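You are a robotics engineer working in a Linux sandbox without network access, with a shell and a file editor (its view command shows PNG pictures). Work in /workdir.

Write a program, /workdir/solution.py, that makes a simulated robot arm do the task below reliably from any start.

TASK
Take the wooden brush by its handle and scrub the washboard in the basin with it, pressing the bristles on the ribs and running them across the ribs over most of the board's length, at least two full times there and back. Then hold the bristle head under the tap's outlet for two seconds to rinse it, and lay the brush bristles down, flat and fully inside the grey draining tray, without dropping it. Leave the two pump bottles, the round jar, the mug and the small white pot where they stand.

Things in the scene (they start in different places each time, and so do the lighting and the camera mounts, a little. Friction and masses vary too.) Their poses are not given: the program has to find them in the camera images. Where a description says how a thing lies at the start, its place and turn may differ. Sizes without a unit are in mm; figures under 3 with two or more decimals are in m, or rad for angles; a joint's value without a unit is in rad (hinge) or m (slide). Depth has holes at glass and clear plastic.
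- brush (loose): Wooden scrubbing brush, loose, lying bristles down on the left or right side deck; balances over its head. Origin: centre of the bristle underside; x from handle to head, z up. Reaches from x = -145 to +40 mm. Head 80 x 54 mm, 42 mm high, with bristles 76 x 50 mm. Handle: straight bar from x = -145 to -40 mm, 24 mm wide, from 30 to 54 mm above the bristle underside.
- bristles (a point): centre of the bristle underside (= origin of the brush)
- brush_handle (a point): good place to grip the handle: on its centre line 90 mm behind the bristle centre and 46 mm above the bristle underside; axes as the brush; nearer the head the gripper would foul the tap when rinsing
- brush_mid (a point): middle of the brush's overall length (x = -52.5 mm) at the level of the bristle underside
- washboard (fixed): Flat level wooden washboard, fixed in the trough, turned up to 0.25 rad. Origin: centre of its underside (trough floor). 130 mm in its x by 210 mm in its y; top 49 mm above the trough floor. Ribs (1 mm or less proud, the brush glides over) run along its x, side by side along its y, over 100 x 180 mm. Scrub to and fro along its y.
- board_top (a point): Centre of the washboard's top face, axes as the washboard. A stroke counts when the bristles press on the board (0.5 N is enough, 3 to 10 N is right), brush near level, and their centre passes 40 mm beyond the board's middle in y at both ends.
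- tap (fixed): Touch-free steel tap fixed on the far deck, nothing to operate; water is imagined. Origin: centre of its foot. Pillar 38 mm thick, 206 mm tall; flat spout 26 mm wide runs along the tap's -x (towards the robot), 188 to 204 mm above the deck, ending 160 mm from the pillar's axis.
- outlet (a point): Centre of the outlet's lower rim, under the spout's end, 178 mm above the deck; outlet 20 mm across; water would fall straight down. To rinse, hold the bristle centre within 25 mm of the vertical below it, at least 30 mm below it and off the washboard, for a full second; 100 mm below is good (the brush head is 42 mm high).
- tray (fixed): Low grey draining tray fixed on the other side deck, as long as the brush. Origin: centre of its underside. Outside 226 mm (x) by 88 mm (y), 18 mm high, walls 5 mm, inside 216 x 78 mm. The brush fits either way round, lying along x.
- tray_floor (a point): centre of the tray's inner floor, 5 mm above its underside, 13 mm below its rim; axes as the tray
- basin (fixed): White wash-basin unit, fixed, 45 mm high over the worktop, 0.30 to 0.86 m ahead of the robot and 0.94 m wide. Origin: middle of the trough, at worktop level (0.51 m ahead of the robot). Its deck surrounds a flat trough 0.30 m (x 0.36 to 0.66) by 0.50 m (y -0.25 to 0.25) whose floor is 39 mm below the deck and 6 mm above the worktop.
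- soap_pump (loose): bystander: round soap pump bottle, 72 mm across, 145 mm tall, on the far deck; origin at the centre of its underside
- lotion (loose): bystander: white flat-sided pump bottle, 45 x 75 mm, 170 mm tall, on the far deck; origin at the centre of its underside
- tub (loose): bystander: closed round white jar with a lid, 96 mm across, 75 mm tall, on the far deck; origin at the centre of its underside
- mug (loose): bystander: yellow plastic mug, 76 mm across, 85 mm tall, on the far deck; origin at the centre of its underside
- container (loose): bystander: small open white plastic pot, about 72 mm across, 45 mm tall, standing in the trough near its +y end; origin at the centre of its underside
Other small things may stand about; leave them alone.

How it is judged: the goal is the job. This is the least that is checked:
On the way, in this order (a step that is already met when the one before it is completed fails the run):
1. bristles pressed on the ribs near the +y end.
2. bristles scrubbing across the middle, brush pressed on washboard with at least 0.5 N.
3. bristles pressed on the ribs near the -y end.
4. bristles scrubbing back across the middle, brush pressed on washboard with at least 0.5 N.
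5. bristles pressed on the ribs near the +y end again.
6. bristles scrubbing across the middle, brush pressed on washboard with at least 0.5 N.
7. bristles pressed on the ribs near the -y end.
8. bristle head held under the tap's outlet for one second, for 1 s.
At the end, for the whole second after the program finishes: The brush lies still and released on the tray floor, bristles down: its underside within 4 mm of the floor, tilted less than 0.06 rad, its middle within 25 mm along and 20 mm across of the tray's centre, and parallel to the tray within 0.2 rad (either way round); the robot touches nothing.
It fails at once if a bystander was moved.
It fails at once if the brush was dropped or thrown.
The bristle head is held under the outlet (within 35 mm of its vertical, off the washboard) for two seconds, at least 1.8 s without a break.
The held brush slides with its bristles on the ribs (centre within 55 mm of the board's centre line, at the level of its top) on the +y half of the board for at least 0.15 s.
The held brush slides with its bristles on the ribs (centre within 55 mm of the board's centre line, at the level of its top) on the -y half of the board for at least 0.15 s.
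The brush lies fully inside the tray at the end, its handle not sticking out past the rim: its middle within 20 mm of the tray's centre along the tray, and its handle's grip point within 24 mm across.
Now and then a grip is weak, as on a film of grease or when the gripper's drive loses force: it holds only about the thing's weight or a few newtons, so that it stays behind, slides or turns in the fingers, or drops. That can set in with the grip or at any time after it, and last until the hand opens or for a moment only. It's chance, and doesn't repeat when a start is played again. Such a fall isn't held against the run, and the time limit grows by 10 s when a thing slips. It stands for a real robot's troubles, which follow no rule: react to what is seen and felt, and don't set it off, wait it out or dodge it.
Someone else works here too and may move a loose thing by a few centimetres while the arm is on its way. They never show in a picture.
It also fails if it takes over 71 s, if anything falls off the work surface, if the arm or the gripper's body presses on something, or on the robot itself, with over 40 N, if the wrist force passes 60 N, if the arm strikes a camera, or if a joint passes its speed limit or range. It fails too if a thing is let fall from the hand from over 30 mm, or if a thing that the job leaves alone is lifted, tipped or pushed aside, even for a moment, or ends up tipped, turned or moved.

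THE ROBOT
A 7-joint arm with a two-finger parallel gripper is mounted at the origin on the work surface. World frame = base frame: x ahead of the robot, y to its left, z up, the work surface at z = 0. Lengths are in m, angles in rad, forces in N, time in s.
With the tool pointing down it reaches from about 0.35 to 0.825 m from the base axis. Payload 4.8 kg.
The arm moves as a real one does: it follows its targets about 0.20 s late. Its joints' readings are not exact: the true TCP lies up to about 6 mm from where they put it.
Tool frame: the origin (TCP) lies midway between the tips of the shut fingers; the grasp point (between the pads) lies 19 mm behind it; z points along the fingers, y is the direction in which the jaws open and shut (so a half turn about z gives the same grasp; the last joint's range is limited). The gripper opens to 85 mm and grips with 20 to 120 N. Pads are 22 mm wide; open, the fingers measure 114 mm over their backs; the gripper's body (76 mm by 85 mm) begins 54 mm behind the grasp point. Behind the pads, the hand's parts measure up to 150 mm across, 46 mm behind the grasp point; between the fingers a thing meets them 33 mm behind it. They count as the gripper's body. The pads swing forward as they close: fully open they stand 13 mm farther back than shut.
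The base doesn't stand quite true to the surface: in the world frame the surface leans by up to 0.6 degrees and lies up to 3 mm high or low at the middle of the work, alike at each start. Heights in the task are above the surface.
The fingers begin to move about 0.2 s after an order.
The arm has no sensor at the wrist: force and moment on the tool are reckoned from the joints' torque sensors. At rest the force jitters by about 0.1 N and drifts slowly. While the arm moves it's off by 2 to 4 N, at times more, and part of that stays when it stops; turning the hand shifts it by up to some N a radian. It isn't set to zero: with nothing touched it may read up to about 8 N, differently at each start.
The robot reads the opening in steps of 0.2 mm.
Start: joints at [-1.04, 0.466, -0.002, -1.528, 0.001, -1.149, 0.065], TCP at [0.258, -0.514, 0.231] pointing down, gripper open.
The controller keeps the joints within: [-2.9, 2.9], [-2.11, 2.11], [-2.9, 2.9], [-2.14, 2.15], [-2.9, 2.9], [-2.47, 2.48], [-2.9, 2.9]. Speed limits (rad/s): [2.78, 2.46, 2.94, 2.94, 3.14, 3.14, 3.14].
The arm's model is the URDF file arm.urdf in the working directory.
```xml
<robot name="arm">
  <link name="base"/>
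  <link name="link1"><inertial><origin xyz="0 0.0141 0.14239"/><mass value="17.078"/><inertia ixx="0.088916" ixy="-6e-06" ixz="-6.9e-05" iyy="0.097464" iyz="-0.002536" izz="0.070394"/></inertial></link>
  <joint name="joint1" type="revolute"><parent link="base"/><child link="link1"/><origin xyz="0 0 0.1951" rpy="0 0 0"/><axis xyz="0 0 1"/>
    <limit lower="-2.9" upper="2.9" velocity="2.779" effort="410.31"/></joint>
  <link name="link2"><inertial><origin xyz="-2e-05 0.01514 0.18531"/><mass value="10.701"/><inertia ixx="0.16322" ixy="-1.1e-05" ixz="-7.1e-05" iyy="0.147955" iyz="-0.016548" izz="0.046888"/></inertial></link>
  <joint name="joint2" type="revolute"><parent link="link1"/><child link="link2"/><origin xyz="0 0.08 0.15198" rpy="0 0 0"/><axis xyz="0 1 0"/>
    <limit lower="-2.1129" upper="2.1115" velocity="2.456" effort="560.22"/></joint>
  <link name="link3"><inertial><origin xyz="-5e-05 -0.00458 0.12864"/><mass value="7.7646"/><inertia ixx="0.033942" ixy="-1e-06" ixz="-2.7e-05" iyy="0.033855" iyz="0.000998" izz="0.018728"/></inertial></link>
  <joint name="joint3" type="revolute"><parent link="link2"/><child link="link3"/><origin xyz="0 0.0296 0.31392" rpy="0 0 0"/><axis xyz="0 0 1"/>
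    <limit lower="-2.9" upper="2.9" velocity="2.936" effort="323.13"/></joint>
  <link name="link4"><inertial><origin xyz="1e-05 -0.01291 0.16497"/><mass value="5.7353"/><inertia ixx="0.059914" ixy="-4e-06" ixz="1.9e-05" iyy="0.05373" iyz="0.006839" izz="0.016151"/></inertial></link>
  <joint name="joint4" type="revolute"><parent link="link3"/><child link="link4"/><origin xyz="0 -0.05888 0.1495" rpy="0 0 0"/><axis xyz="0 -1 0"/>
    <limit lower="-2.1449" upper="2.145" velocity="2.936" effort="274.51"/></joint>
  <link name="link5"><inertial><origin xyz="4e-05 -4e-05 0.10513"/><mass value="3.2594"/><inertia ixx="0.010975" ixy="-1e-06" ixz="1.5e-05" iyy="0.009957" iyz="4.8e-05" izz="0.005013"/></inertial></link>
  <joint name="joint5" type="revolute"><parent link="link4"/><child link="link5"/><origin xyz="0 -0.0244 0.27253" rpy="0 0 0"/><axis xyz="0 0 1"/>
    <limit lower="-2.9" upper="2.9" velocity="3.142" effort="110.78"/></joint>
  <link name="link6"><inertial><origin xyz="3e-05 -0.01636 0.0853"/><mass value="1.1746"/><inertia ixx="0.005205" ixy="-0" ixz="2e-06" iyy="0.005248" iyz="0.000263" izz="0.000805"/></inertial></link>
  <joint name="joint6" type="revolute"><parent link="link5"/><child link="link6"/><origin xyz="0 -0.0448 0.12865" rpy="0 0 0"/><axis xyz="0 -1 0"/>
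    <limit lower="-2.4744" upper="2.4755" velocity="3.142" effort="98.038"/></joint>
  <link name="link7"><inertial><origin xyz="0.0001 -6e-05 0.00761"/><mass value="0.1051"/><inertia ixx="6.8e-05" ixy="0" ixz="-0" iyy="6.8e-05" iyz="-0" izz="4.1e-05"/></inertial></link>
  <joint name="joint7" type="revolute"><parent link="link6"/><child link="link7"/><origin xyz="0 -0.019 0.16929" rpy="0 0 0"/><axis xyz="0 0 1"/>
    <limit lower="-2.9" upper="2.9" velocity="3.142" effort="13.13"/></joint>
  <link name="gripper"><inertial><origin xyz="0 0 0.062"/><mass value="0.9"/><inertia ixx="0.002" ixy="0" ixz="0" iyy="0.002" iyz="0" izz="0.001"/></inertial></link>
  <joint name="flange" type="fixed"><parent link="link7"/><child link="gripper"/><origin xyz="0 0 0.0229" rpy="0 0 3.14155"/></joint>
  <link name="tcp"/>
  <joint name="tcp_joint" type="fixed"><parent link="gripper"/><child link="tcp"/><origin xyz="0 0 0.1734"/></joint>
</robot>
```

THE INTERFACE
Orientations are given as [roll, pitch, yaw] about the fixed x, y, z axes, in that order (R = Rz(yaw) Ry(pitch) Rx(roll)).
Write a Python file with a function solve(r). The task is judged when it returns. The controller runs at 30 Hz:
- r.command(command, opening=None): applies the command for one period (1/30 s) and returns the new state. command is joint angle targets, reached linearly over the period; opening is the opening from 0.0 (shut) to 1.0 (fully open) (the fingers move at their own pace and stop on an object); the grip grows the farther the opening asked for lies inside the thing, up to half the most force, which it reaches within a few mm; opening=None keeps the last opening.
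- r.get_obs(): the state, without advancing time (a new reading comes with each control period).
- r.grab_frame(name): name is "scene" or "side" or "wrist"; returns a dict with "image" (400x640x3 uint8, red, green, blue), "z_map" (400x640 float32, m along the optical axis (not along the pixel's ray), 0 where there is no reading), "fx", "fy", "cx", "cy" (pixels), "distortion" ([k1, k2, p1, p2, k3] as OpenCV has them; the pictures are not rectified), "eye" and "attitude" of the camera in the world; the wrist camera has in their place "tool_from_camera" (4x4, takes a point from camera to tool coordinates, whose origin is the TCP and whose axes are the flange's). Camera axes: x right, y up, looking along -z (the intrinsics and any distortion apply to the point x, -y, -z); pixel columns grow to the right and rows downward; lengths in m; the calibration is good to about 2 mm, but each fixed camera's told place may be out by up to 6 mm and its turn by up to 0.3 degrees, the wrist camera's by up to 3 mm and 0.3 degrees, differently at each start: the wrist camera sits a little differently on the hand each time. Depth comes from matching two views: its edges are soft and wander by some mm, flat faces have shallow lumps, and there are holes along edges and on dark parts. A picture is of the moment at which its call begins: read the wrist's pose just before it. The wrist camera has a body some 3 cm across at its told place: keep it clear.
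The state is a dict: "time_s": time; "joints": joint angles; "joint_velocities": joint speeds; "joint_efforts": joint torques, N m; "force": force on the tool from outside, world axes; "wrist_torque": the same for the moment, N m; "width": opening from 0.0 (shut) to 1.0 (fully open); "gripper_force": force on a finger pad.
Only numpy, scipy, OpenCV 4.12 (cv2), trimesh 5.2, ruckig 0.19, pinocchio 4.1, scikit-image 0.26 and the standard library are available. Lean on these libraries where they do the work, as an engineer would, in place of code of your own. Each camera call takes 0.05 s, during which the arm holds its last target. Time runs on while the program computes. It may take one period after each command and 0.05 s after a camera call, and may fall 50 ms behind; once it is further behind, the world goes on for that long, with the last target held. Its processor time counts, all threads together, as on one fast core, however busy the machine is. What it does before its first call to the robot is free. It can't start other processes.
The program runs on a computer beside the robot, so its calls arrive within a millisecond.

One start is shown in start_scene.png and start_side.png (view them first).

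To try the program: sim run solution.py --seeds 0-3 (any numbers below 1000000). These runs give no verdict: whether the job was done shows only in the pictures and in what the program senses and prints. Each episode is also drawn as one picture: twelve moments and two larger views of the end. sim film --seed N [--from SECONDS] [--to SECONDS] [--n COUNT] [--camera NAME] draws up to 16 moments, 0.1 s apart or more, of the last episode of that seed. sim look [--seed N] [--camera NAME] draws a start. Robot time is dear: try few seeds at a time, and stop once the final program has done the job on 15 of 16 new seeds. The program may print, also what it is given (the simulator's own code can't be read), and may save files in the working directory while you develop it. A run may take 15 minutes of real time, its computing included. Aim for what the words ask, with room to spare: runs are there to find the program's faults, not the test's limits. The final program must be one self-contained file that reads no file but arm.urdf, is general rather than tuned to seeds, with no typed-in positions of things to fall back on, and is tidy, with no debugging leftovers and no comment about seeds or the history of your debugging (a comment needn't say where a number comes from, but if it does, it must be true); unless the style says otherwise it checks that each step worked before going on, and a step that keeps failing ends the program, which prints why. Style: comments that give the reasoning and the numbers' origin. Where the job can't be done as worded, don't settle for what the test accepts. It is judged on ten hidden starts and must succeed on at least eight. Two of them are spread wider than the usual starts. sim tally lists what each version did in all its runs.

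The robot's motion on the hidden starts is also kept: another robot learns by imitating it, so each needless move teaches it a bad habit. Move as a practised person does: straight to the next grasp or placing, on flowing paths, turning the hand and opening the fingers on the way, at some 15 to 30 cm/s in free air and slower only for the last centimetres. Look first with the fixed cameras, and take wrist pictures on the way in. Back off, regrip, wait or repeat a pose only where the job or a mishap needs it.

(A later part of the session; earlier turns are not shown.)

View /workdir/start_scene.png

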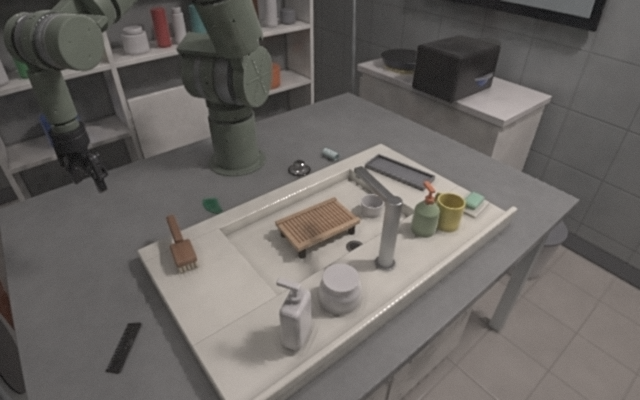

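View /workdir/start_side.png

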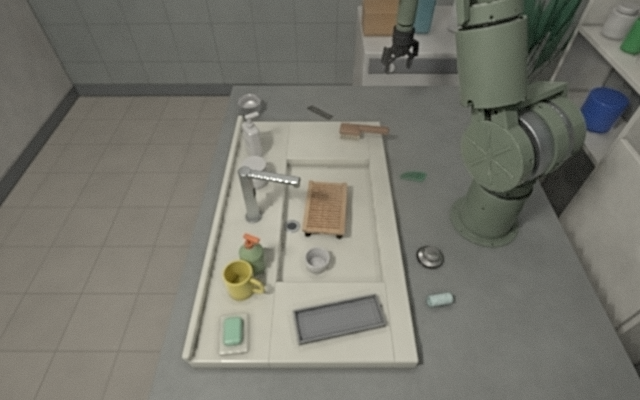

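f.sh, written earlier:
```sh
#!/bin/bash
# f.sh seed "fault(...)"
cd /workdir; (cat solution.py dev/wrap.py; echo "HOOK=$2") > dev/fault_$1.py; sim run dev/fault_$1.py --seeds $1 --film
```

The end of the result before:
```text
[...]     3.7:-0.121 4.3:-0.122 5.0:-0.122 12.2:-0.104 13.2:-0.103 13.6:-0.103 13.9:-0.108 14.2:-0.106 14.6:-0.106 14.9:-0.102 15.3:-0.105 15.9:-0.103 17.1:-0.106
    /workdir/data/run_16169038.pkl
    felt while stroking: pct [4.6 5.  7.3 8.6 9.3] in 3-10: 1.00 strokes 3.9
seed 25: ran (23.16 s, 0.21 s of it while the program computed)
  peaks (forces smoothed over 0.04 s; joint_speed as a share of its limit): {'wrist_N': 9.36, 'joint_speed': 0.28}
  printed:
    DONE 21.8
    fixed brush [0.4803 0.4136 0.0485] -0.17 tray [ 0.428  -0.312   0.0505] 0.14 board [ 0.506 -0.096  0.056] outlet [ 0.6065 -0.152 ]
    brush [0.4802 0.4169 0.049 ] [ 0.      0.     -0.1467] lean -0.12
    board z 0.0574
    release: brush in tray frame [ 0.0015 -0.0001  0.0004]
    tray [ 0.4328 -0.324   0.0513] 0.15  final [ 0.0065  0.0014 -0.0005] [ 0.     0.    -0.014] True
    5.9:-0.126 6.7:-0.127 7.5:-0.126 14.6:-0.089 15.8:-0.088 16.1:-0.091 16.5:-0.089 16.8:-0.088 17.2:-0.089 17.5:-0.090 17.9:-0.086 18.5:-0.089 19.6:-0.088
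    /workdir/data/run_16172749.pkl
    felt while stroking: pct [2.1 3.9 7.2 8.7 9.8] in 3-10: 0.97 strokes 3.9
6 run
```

```bash
cd /workdir; python - <<'E'
import pickle,numpy as np,pinocchio as pin
np.set_printoptions(precision=3,suppress=True)
m=pin.buildModelFromUrdf('arm.urdf');d=m.createData();f=m.getFrameId('tcp')
for fn,a,b in(('16140407',17.9,30),):
  log,fr,M=pickle.load(open('data/run_%s.pkl'%fn,'rb'))
  for q,op,o in log:
    pin.framesForwardKinematics(m,d,o['joints'])
    if a<o['time_s']<b:print('%.2f op %.1f w %.1f g %.1f'%(o['time_s'],op*85,o['width']*85,o['gripper_force']),d.oMf[f].translation,o['force'],o['wrist_torque'])
E
```

View /workdir/pics/film_28_10.png

```text
17.93 op 23.6 w 23.6 g 60.0 [ 0.514 -0.041  0.176] [ 0.636 -0.806 -0.336] [-0.294  0.524  0.119]
17.96 op 23.6 w 23.6 g 60.0 [ 0.514 -0.048  0.176] [0.369 1.617 0.646] [-0.575  0.642 -0.094]
17.99 op 23.6 w 23.6 g 60.0 [ 0.515 -0.055  0.176] [ 1.48   2.836 -0.536] [-0.45   0.635 -0.022]
18.02 op 23.6 w 23.6 g 60.0 [ 0.516 -0.062  0.176] [ 0.516  3.965 -0.507] [-0.536  0.566 -0.25 ]
18.06 op 23.7 w 23.6 g 60.0 [ 0.517 -0.07   0.176] [ 0.665  2.767 -1.446] [-0.306  0.477 -0.117]
18.09 op 23.7 w 23.6 g 60.0 [ 0.519 -0.079  0.176] [ 0.301  3.034 -1.913] [-0.258  0.371 -0.227]
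18.12 op 23.7 w 23.7 g 60.0 [ 0.52  -0.088  0.176] [ 0.958  2.632 -1.385] [-0.317  0.473 -0.099]
18.16 op 23.7 w 23.7 g 60.0 [ 0.521 -0.097  0.176] [ 1.682  0.91  -0.842] [-0.296  0.588  0.168]
18.19 op 23.7 w 23.7 g 60.0 [ 0.523 -0.106  0.176] [ 2.283  1.581 -0.198] [-0.445  0.682  0.177]
18.23 op 23.7 w 23.7 g 60.0 [ 0.524 -0.115  0.176] [ 1.948  1.888 -1.725] [-0.276  0.502  0.088]
18.26 op 23.7 w 23.7 g 60.0 [ 0.525 -0.124  0.176] [ 1.677  3.399 -0.539] [-0.575  0.63  -0.079]
18.29 op 23.7 w 23.7 g 60.0 [ 0.527 -0.134  0.176] [ 1.475  3.17  -0.05 ] [-0.652  0.662 -0.111]
18.32 op 23.8 w 23.7 g 60.0 [ 0.528 -0.143  0.176] [1.4   2.481 0.238] [-0.626  0.666 -0.054]
18.36 op 23.8 w 23.7 g 60.0 [ 0.529 -0.152  0.176] [2.661 1.895 1.464] [-0.76   0.894  0.188]
18.39 op 23.8 w 23.7 g 60.0 [ 0.53  -0.162  0.176] [1.535 2.598 0.101] [-0.592  0.649 -0.03 ]
18.48 op 23.8 w 23.7 g 60.0 [ 0.533 -0.185  0.175] [ 3.143  1.341 -1.553] [-0.249  0.487  0.275]
18.51 op 23.8 w 23.7 g 60.0 [ 0.535 -0.193  0.175] [ 2.734 -1.053 -0.433] [-0.333  0.496  0.329]
18.54 op 23.8 w 23.7 g 60.0 [ 0.536 -0.201  0.175] [ 1.567 -1.56  -1.792] [-0.036  0.176  0.198]
18.57 op 23.8 w 23.7 g 60.0 [ 0.537 -0.208  0.174] [ 0.403  1.183 -1.087] [-0.332  0.179 -0.186]
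18.61 op 23.8 w 23.7 g 60.0 [ 0.537 -0.215  0.174] [ 1.363  2.301 -0.352] [-0.481  0.383 -0.079]
18.64 op 23.8 w 23.7 g 60.0 [ 0.538 -0.222  0.174] [ 0.437  3.45  -0.987] [-0.505  0.369 -0.266]
18.68 op 23.8 w 23.7 g 60.0 [ 0.539 -0.229  0.174] [1.193 1.779 1.483] [-0.724  0.733  0.082]
18.71 op 23.8 w 23.7 g 60.0 [ 0.54  -0.237  0.174] [-0.418  0.312 -1.739] [-0.279  0.744  0.029]
18.74 op 23.9 w 23.9 g 60.0 [ 0.541 -0.246  0.175] [ 1.406  1.963 -2.259] [-0.322  0.814  0.223]
18.77 op 23.9 w 23.9 g 60.0 [ 0.542 -0.254  0.175] [ 0.156  0.987 -0.301] [-0.494  0.843  0.128]
18.81 op 23.8 w 23.9 g 60.0 [ 0.544 -0.263  0.176] [1.429 6.45  2.259] [1.545 0.463 0.308]
18.84 op 23.9 w 24.1 g 60.0 [ 0.544 -0.271  0.176] [-2.711 27.102 10.555] [7.295 0.92  0.594]
18.88 op 23.9 w 24.2 g 60.0 [ 0.545 -0.278  0.175] [-9.625 41.986 33.769] [11.593  2.189  1.191]
18.91 op 23.9 w 24.2 g 60.0 [ 0.545 -0.283  0.175] [-16.681  54.133  52.017] [16.127  2.351  1.313]
```

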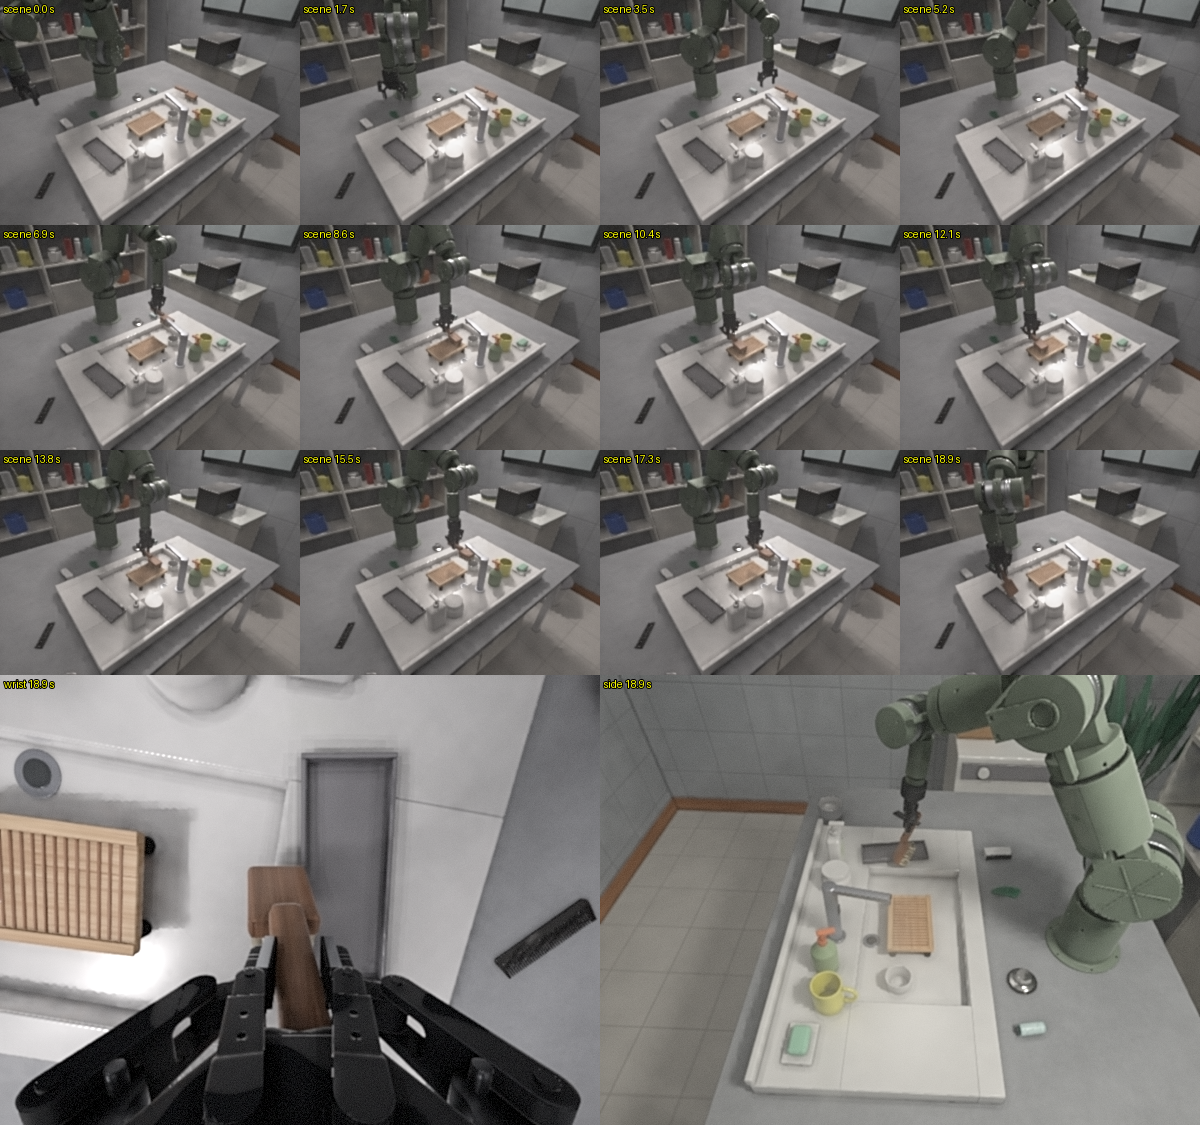

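```bash
cd /workdir; PYTHONPATH=dev python - <<'E'
from ed import Ed
with Ed() as e:
    e.between("# The bristles' height for carrying","RINSE_TIME",'''RINSE_H = OUTLET_H - 0.09           # of the bristles; the camera then passes well over the spout
# The bristles' height on arriving over the board or the tray. A brush that swings down in the
# fingers hangs 90 mm lower, and must not be dragged sideways into the trough's edge or the rim.
CARRY_H = 0.118
''')
    e.rep('''    def at_carry_height(self, brush):
        return self.on_deck(*brush[:2, 3], rpy_of(brush)[2], CARRY_H)
''','''    def at_height(self, brush, h):
        return self.on_deck(*brush[:2, 3], rpy_of(brush)[2], h)
''')
    e.rep('''lift = self.at_carry_height(now)[2, 3] - now[2, 3]
        if lift > 0.01:''','''lift = self.at_height(now, RINSE_H)[2, 3] - now[2, 3]
        if lift > 0.02:''')
    e.rep("        if lift > 0.01:\n","        if lift > 0.02:\n")
    e.rep('''Lift the brush to carrying height, see that it came along, and head for a pose there.''','''Lift the brush if it is low, see that it came along, and head for the given pose.''')
    e.rep("self.take_to(self.at_carry_height(self.in_tray()))","self.take_to(self.at_height(self.in_tray(), CARRY_H))")
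    e.rep("arm.path.add(self.hand_for(self.at_carry_height(self.in_tray())), NEAR_SPEED, at_once=True)","arm.path.add(self.hand_for(self.at_height(self.in_tray(), CARRY_H)), NEAR_SPEED,\n                     at_once=True)")
    e.rep("yaw, CARRY_H)","yaw, RINSE_H)")
    e.rep("0.28, 0.17, 1.0","0.28, 0.19, 1.0")
    e.rep("area = (TROUGH_X[0] + 0.08, BASIN_X[1], -TROUGH_HALF_Y, TROUGH_HALF_Y)","area = (TROUGH_X[0] + 0.08, BASIN_X[1], -TROUGH_HALF_Y - 0.08, TROUGH_HALF_Y + 0.08)")
    e.rep("spot[2, 3] + 0.14","spot[2, 3] + 0.145")
E
sed -i 's/,CARRY_H));a.run();st/,RINSE_H));a.run();st/; s/on_board(STROKE_END,.055)/on_board(STROKE_END,CARRY_H-.01)/; s/raised(j.in_tray(),.06)/j.at_height(j.in_tray(),CARRY_H)/' dev/t9.py; OMP_NUM_THREADS=1 python dev/t9.py
dev/f.sh 10 "fault('lay',0.5,4,True)" & dev/f.sh 11 "fault('scrub',0.0,1.5,True)" & dev/f.sh 26 "None" & wait
cat > dev/a7.py <<'E'
import pickle,sys,numpy as np,pinocchio as pin,cv2
from plot import plot
m=pin.buildModelFromUrdf('arm.urdf');d=m.createData();f=m.getFrameId('tcp');ims=[]
def z(q):
    pin.framesForwardKinematics(m,d,q);return d.oMf[f].translation.copy()
for fn in sys.argv[1:]:
    log,fr,M=pickle.load(open(fn,'rb'))
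    g=lambda k:np.array([l[2][k] for l in log]);t=g('time_s');Z=np.array([z(q) for q in g('joints')]);C=np.array([z(l[0]) for l in log])
    sp=lambda Z:np.linalg.norm(np.gradient(Z,t,axis=0),axis=1)
    plot(t,[('speed meas, cmd',np.c_[sp(Z),sp(C)]),('z, width/10',np.c_[Z[:,2],g('width')/10+.1]),('joint vel',g('joint_velocities'))],'pics/a.png',H=220);ims.append(cv2.imread('pics/a.png'))
cv2.imwrite('pics/a.png',np.vstack(ims))
E
python dev/a7.py data/run_16146206.pkl data/run_16169038.pkl
```

View /workdir/pics/a.png

```text
i lean q3 q4 |q6| |q7| speed clear board outlet brush
[[  0.     -0.48   -1.4    -2.119   0.276   0.306   0.205  -0.001   0.44   -0.13    0.541  -0.176   0.38   -0.44 ]
 [ 19.95   -0.3    -0.988  -2.112   0.489   0.554   0.247   0.018   0.449  -0.119   0.548  -0.13    0.402  -0.426]
 [199.5    -0.12   -0.333  -2.063   0.603   1.102   0.347   0.039   0.52   -0.047   0.597  -0.004   0.523   0.291]
 [379.05   -0.12   -0.002  -2.018   0.705   1.608   0.5     0.041   0.579   0.022   0.639   0.131   0.627   0.425]
 [399.     -0.12   -0.002  -1.907   0.853   2.279   0.877   0.1     0.59    0.03    0.647   0.168   0.638   0.438]]
ok [12.    -0.12  -0.088 -2.112  0.513  1.243  0.419 -0.001  0.582 -0.1    0.546  0.052  0.471  0.317]
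ok [118.     -0.12   -0.002  -2.05    0.63    0.882   0.334   0.009   0.581  -0.086   0.548   0.06    0.518  -0.286]
scrub [383.     -0.39   -1.396  -2.119   0.604   1.618   0.877   0.1     0.561   0.002   0.542   0.02    0.47   -0.294]
seed 11: stopped at 6.96 s: the arm or the gripper's body pressed on something with over 40 N (gripper body on brush_c2) (6.96 s, 0.23 s of it while the program computed)
  peaks (forces smoothed over 0.04 s; joint_speed as a share of its limit): {'wrist_N': 19.94, 'joint_speed': 0.25}
  printed:
    5.3 FAULT
    6.5 s: the brush slipped in the fingers
    ^
                                        self.opening)
                                        ^^^^^^^^^^^^^
      File "/workdir/dev/fault_11.py", line 1124, in command
        o=s.r.command(q,opening);s.true=o;s.tg.append(o['gripper_force']);o=s.fake(o);s.log.append((np.array(q),opening,o));return o
    Over: ended
    
    fixed brush [0.5822 0.3855 0.0464] -0.28 tray [ 0.574  -0.366   0.0488] -0.18 board [ 0.532  -0.024   0.0552] outlet [ 0.5849 -0.0439]
    brush [0.5749 0.3882 0.0459] [ 0.      0.     -0.2743] lean -0.12
    5.8:-0.133 6.5:-0.324 6.8:-1.526
    /workdir/data/run_16241068.pkl
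    Exception ignored in: <_io.TextIOWrapper mode='rw' encoding='UTF-8'>
    Traceback (most recent call last):
    BrokenPipeError: [Errno 32] Broken pipe
seed 11 drawn, picture: /workdir/pics/film_35_11.png
1 run
seed 10: stopped at 19.74 s: the force at the wrist passed 60 N (19.74 s, 0.24 s of it while the program computed)
  peaks (forces smoothed over 0.04 s; joint_speed as a share of its limit): {'wrist_N': 71.74, 'joint_speed': 0.25}
  printed:
    17.7 FAULT
    19.6 s: the hand bumped into something
    ^
                                        self.opening)
                                        ^^^^^^^^^^^^^
      File "/workdir/dev/fault_10.py", line 1124, in command
        o=s.r.command(q,opening);s.true=o;s.tg.append(o['gripper_force']);o=s.fake(o);s.log.append((np.array(q),opening,o));return o
    Over: ended
    
    fixed brush [0.4947 0.4054 0.0512] 0.14 tray [ 0.586 -0.318  0.051] 0.19 board [ 0.522  -0.008   0.0586] outlet [0.5837 0.0818]
    brush [0.4977 0.4035 0.0463] [ 0.     -0.      0.1341] lean -0.12
    board z 0.0542
    5.8:-0.128 6.9:-0.125 14.1:-0.097 15.1:-0.096 15.4:-0.095 15.8:-0.099 16.1:-0.097 16.5:-0.097 16.8:-0.092 17.2:-0.093 17.9:-0.096 18.5:-0.120
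    /workdir/data/run_16250338.pkl
    felt while stroking: pct [ 3.5  4.3  7.8  9.7 10.7] in 3-10: 0.97 strokes 3.9
seed 10 drawn, picture: /workdir/pics/film_37_10.png
1 run
seed 26: ran (14.44 s, 0.19 s of it while the program computed)
  peaks (forces smoothed over 0.04 s; joint_speed as a share of its limit): {'wrist_N': 4.6, 'joint_speed': 0.5}
  printed:
    7.1 s: the brush slipped in the fingers
    9.9 s: no upright brush is seen under the hand
    11.7 s: no upright brush is seen under the hand
    Stopped: the brush has fallen over or turned round, and cannot be taken
    fixed brush [0.6192 0.3644 0.0475] -0.06 tray [ 0.448  -0.358   0.0491] -0.16 board [ 0.472  -0.04    0.0553] outlet [ 0.5605 -0.052 ]
    brush [0.6182 0.3712 0.0479] [ 0.      0.     -0.0683] lean -0.12
    release: brush in tray frame [-0.0871  0.4145  0.1161]
    5.7:-0.129 6.4:-0.127 7.1:None 7.4:None
    /workdir/data/run_16254236.pkl
seed 26 drawn, picture: /workdir/pics/film_36_26.png
1 run
```

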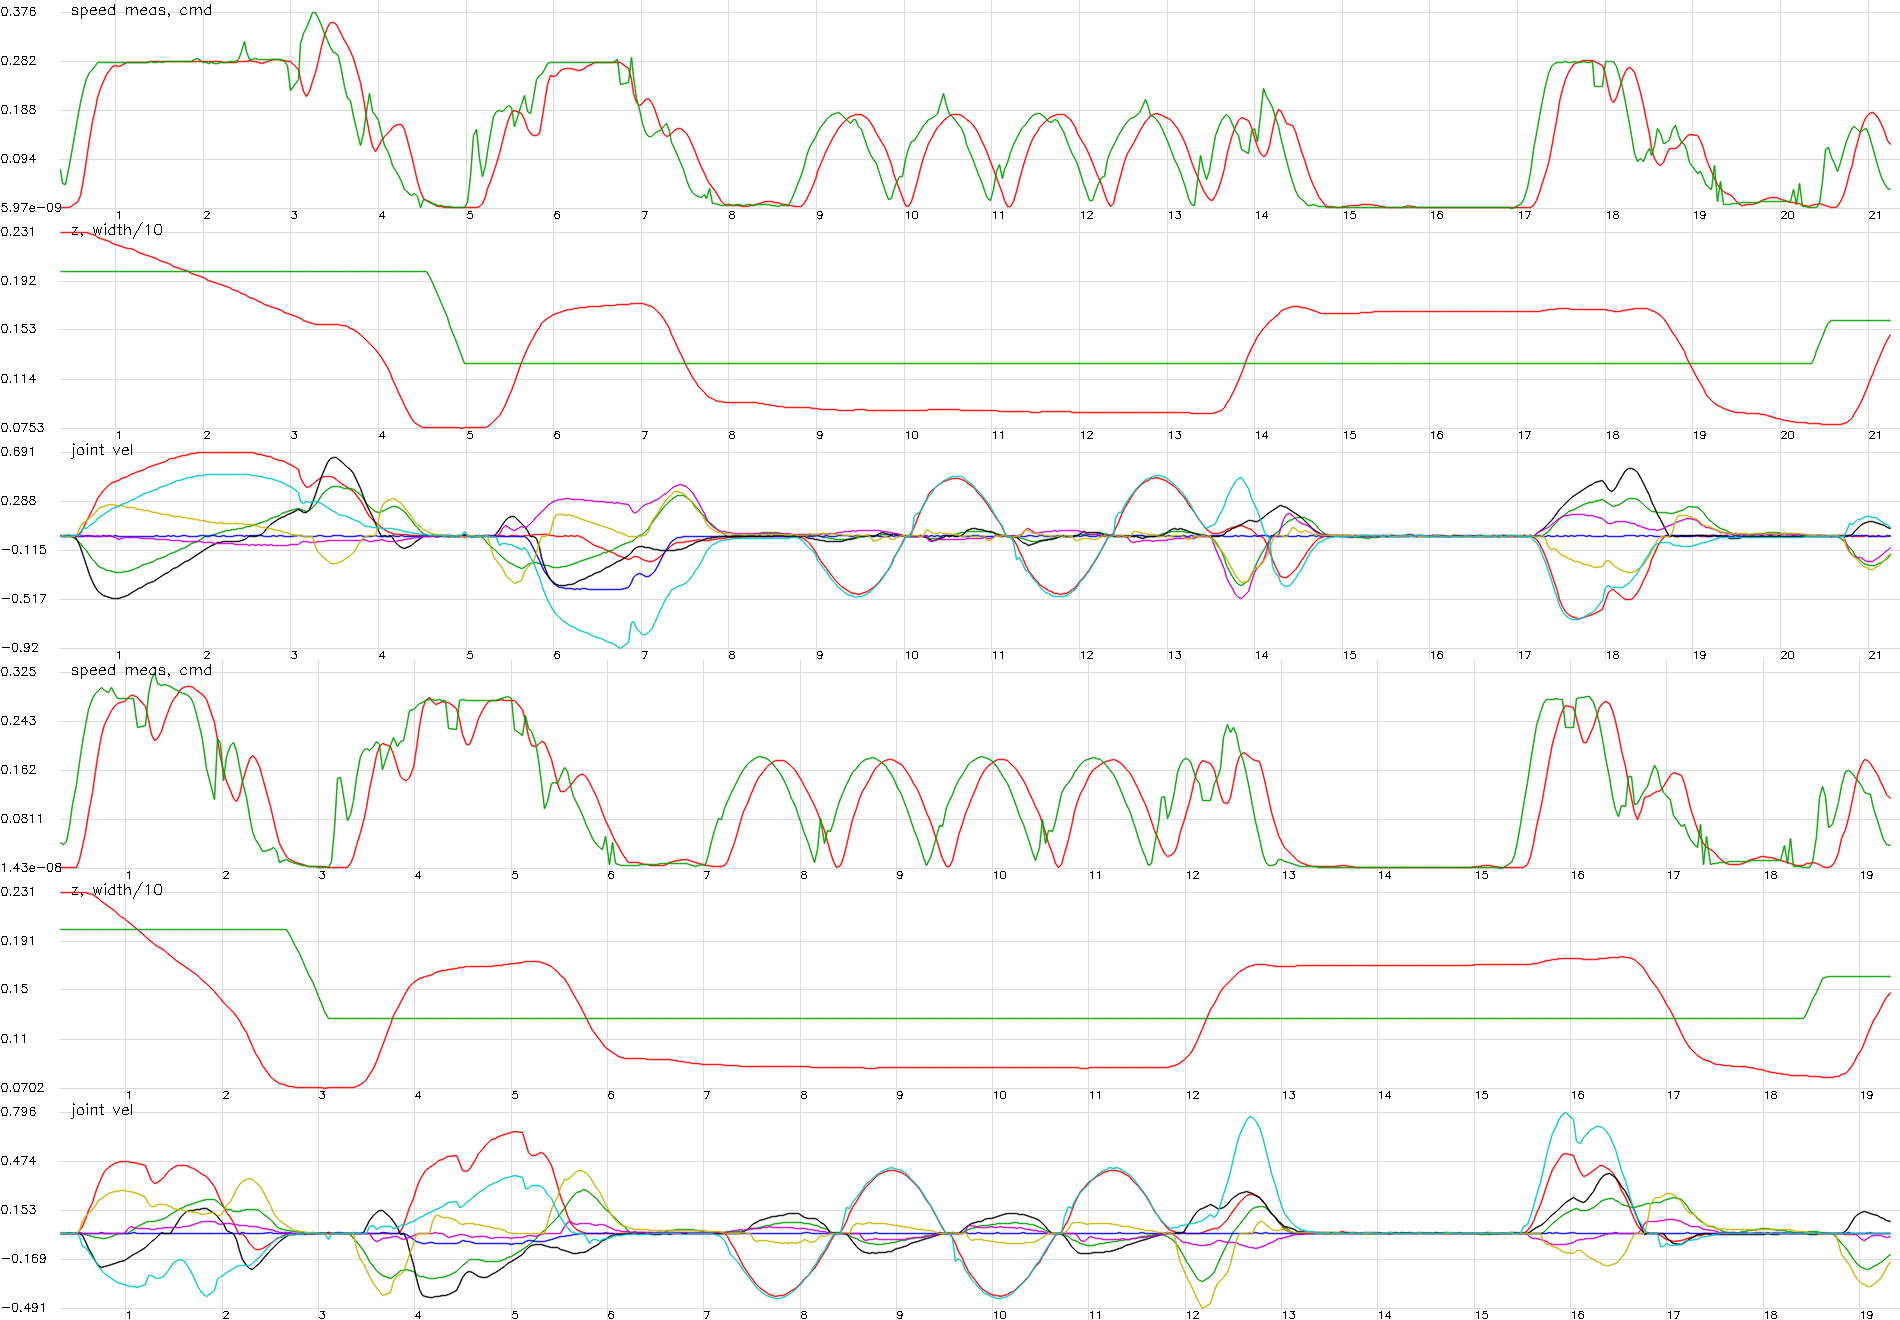

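```bash
cd /workdir; python dev/t5.py data/run_16254236.pkl 5 30; python - <<'E'
import pickle,numpy as np,pinocchio as pin
np.set_printoptions(precision=3,suppress=True)
m=pin.buildModelFromUrdf('arm.urdf');d=m.createData();f=m.getFrameId('tcp')
for fn,a,b in(('16254236',6.2,7.9),('16241068',6.3,30)):
  log,fr,M=pickle.load(open('data/run_%s.pkl'%fn,'rb'))
  for q,op,o in log[::2]:
    pin.framesForwardKinematics(m,d,o['joints'])
    if a<o['time_s']<b:print('%.2f op %.1f w %.1f g %.1f'%(o['time_s'],op*85,o['width']*85,o['gripper_force']),d.oMf[f].translation,o['force'],o['wrist_torque'])
E
```

View /workdir/pics/w.png

View /workdir/pics/film_35_11.png

```text
5.67 (array([-0.0892,  0.0017,  0.0453]), array([-0.    , -0.1286,  0.    ]))
6.39 (array([-0.0891,  0.0007,  0.0454]), array([-0.    , -0.1268,  0.    ]))
7.11 None
7.36 None
8.71 None
9.06 None
9.88 None
11.12 None
11.74 None
12.99 None
6.26 op 0.0 w 22.9 g 60.8 [0.5   0.305 0.166] [ 1.04   0.884 -1.181] [ 0.018  0.22  -0.019]
6.33 op 0.0 w 22.9 g 60.8 [0.493 0.289 0.168] [ 0.995  0.331 -3.821] [ 0.27  -0.231  0.041]
6.39 op 0.0 w 22.9 g 60.8 [0.486 0.272 0.17 ] [ 1.289  0.618 -3.139] [ 0.22  -0.142  0.025]
6.51 op 0.0 w 22.9 g 60.8 [0.473 0.243 0.174] [ 0.867  1.245 -2.089] [ 0.104  0.09  -0.258]
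6.58 op 0.0 w 22.9 g 60.8 [0.467 0.229 0.175] [ 0.107 -0.091 -3.445] [ 0.186 -0.12  -0.043]
6.64 op 0.0 w 22.9 g 60.8 [0.462 0.217 0.177] [ 1.638  1.362 -0.94 ] [0.031 0.209 0.031]
6.71 op 0.0 w 22.9 g 60.8 [0.456 0.203 0.178] [ 1.95   1.033 -4.893] [ 0.446 -0.453  0.155]
6.78 op 0.0 w 22.9 g 60.8 [0.449 0.187 0.179] [ 3.14   0.381 -2.146] [ 0.072 -0.07   0.339]
6.84 op 0.0 w 22.9 g 60.8 [0.441 0.169 0.18 ] [-0.046 -0.255 -3.01 ] [0.122 0.009 0.02 ]
6.91 op 0.0 w 22.9 g 60.8 [0.434 0.152 0.182] [ 1.306 -0.012 -2.345] [0.053 0.016 0.182]
6.97 op 0.0 w 22.9 g 60.8 [0.427 0.135 0.184] [ 0.725  0.383 -4.054] [ 0.298 -0.253  0.023]
7.04 op 0.0 w 22.9 g 60.8 [0.42  0.118 0.186] [ 1.753 -1.677 -1.856] [-0.077  0.051  0.486]
7.11 op 0.0 w 22.9 g 60.8 [0.412 0.101 0.188] [ 0.798  0.487 -2.563] [ 0.138 -0.018  0.013]
7.22 op 0.0 w 22.9 g 60.8 [0.399 0.073 0.191] [-0.491 -0.629 -3.625] [ 0.149 -0.074 -0.071]
7.29 op 0.0 w 22.9 g 60.8 [0.397 0.063 0.192] [ 1.196 -4.098 -4.035] [-0.027 -0.209  0.612]
7.36 op 0.0 w 22.9 g 60.7 [0.397 0.059 0.194] [ 3.24  -2.837 -1.525] [-0.152 -0.112  0.682]
7.47 op 52.0 w 22.9 g 60.8 [0.396 0.06  0.191] [ 0.688 -1.339 -1.2  ] [-0.16   0.211  0.35 ]
7.54 op 52.0 w 22.9 g 60.8 [0.395 0.059 0.189] [ 1.611 -0.831 -0.21 ] [-0.282  0.325  0.386]
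7.61 op 52.0 w 22.9 g 60.7 [0.395 0.059 0.188] [ 2.731 -0.148 -0.721] [-0.2    0.205  0.408]
7.67 op 52.0 w 31.1 g 0.0 [0.395 0.057 0.187] [2.622 0.239 0.692] [-0.071 -0.006  0.305]
7.74 op 52.0 w 41.0 g 0.0 [0.395 0.057 0.188] [1.223 0.688 0.711] [-0.04   0.057  0.045]
7.81 op 52.0 w 50.7 g 0.0 [0.395 0.056 0.188] [1.015 1.233 0.572] [ 0.001  0.045 -0.059]
7.88 op 52.0 w 52.0 g 0.0 [0.395 0.056 0.188] [1.41  1.348 0.623] [-0.019  0.093 -0.034]
6.36 op 23.8 w 23.7 g 60.0 [0.478 0.356 0.162] [-0.172  2.797 -2.489] [0.021 0.248 0.151]
6.42 op 23.9 w 23.7 g 60.0 [0.476 0.338 0.165] [ 0.176  2.934 -1.38 ] [-0.013  0.167  0.146]
6.49 op 23.9 w 23.7 g 60.0 [0.474 0.32  0.167] [-1.083  2.379 -2.097] [-0.02   0.134  0.139]
6.61 op 23.9 w 23.9 g 60.0 [0.47  0.288 0.171] [-0.034  2.284 -1.932] [-0.078  0.037  0.142]
6.67 op 23.9 w 23.9 g 60.0 [0.468 0.273 0.173] [-2.807 -1.156 -3.788] [-0.259  0.33   0.066]
6.74 op 23.9 w 23.9 g 60.0 [0.47  0.265 0.176] [-1.883  0.62  -4.142] [-0.205  0.362  0.119]
6.86 op 23.9 w 23.9 g 60.0 [0.472 0.263 0.175] [-0.893  2.748  0.091] [-0.04   0.081  0.156]
6.92 op 23.9 w 23.9 g 60.0 [0.472 0.263 0.172] [ 3.368  3.457 24.604] [ 0.152 -0.369  0.168]
```

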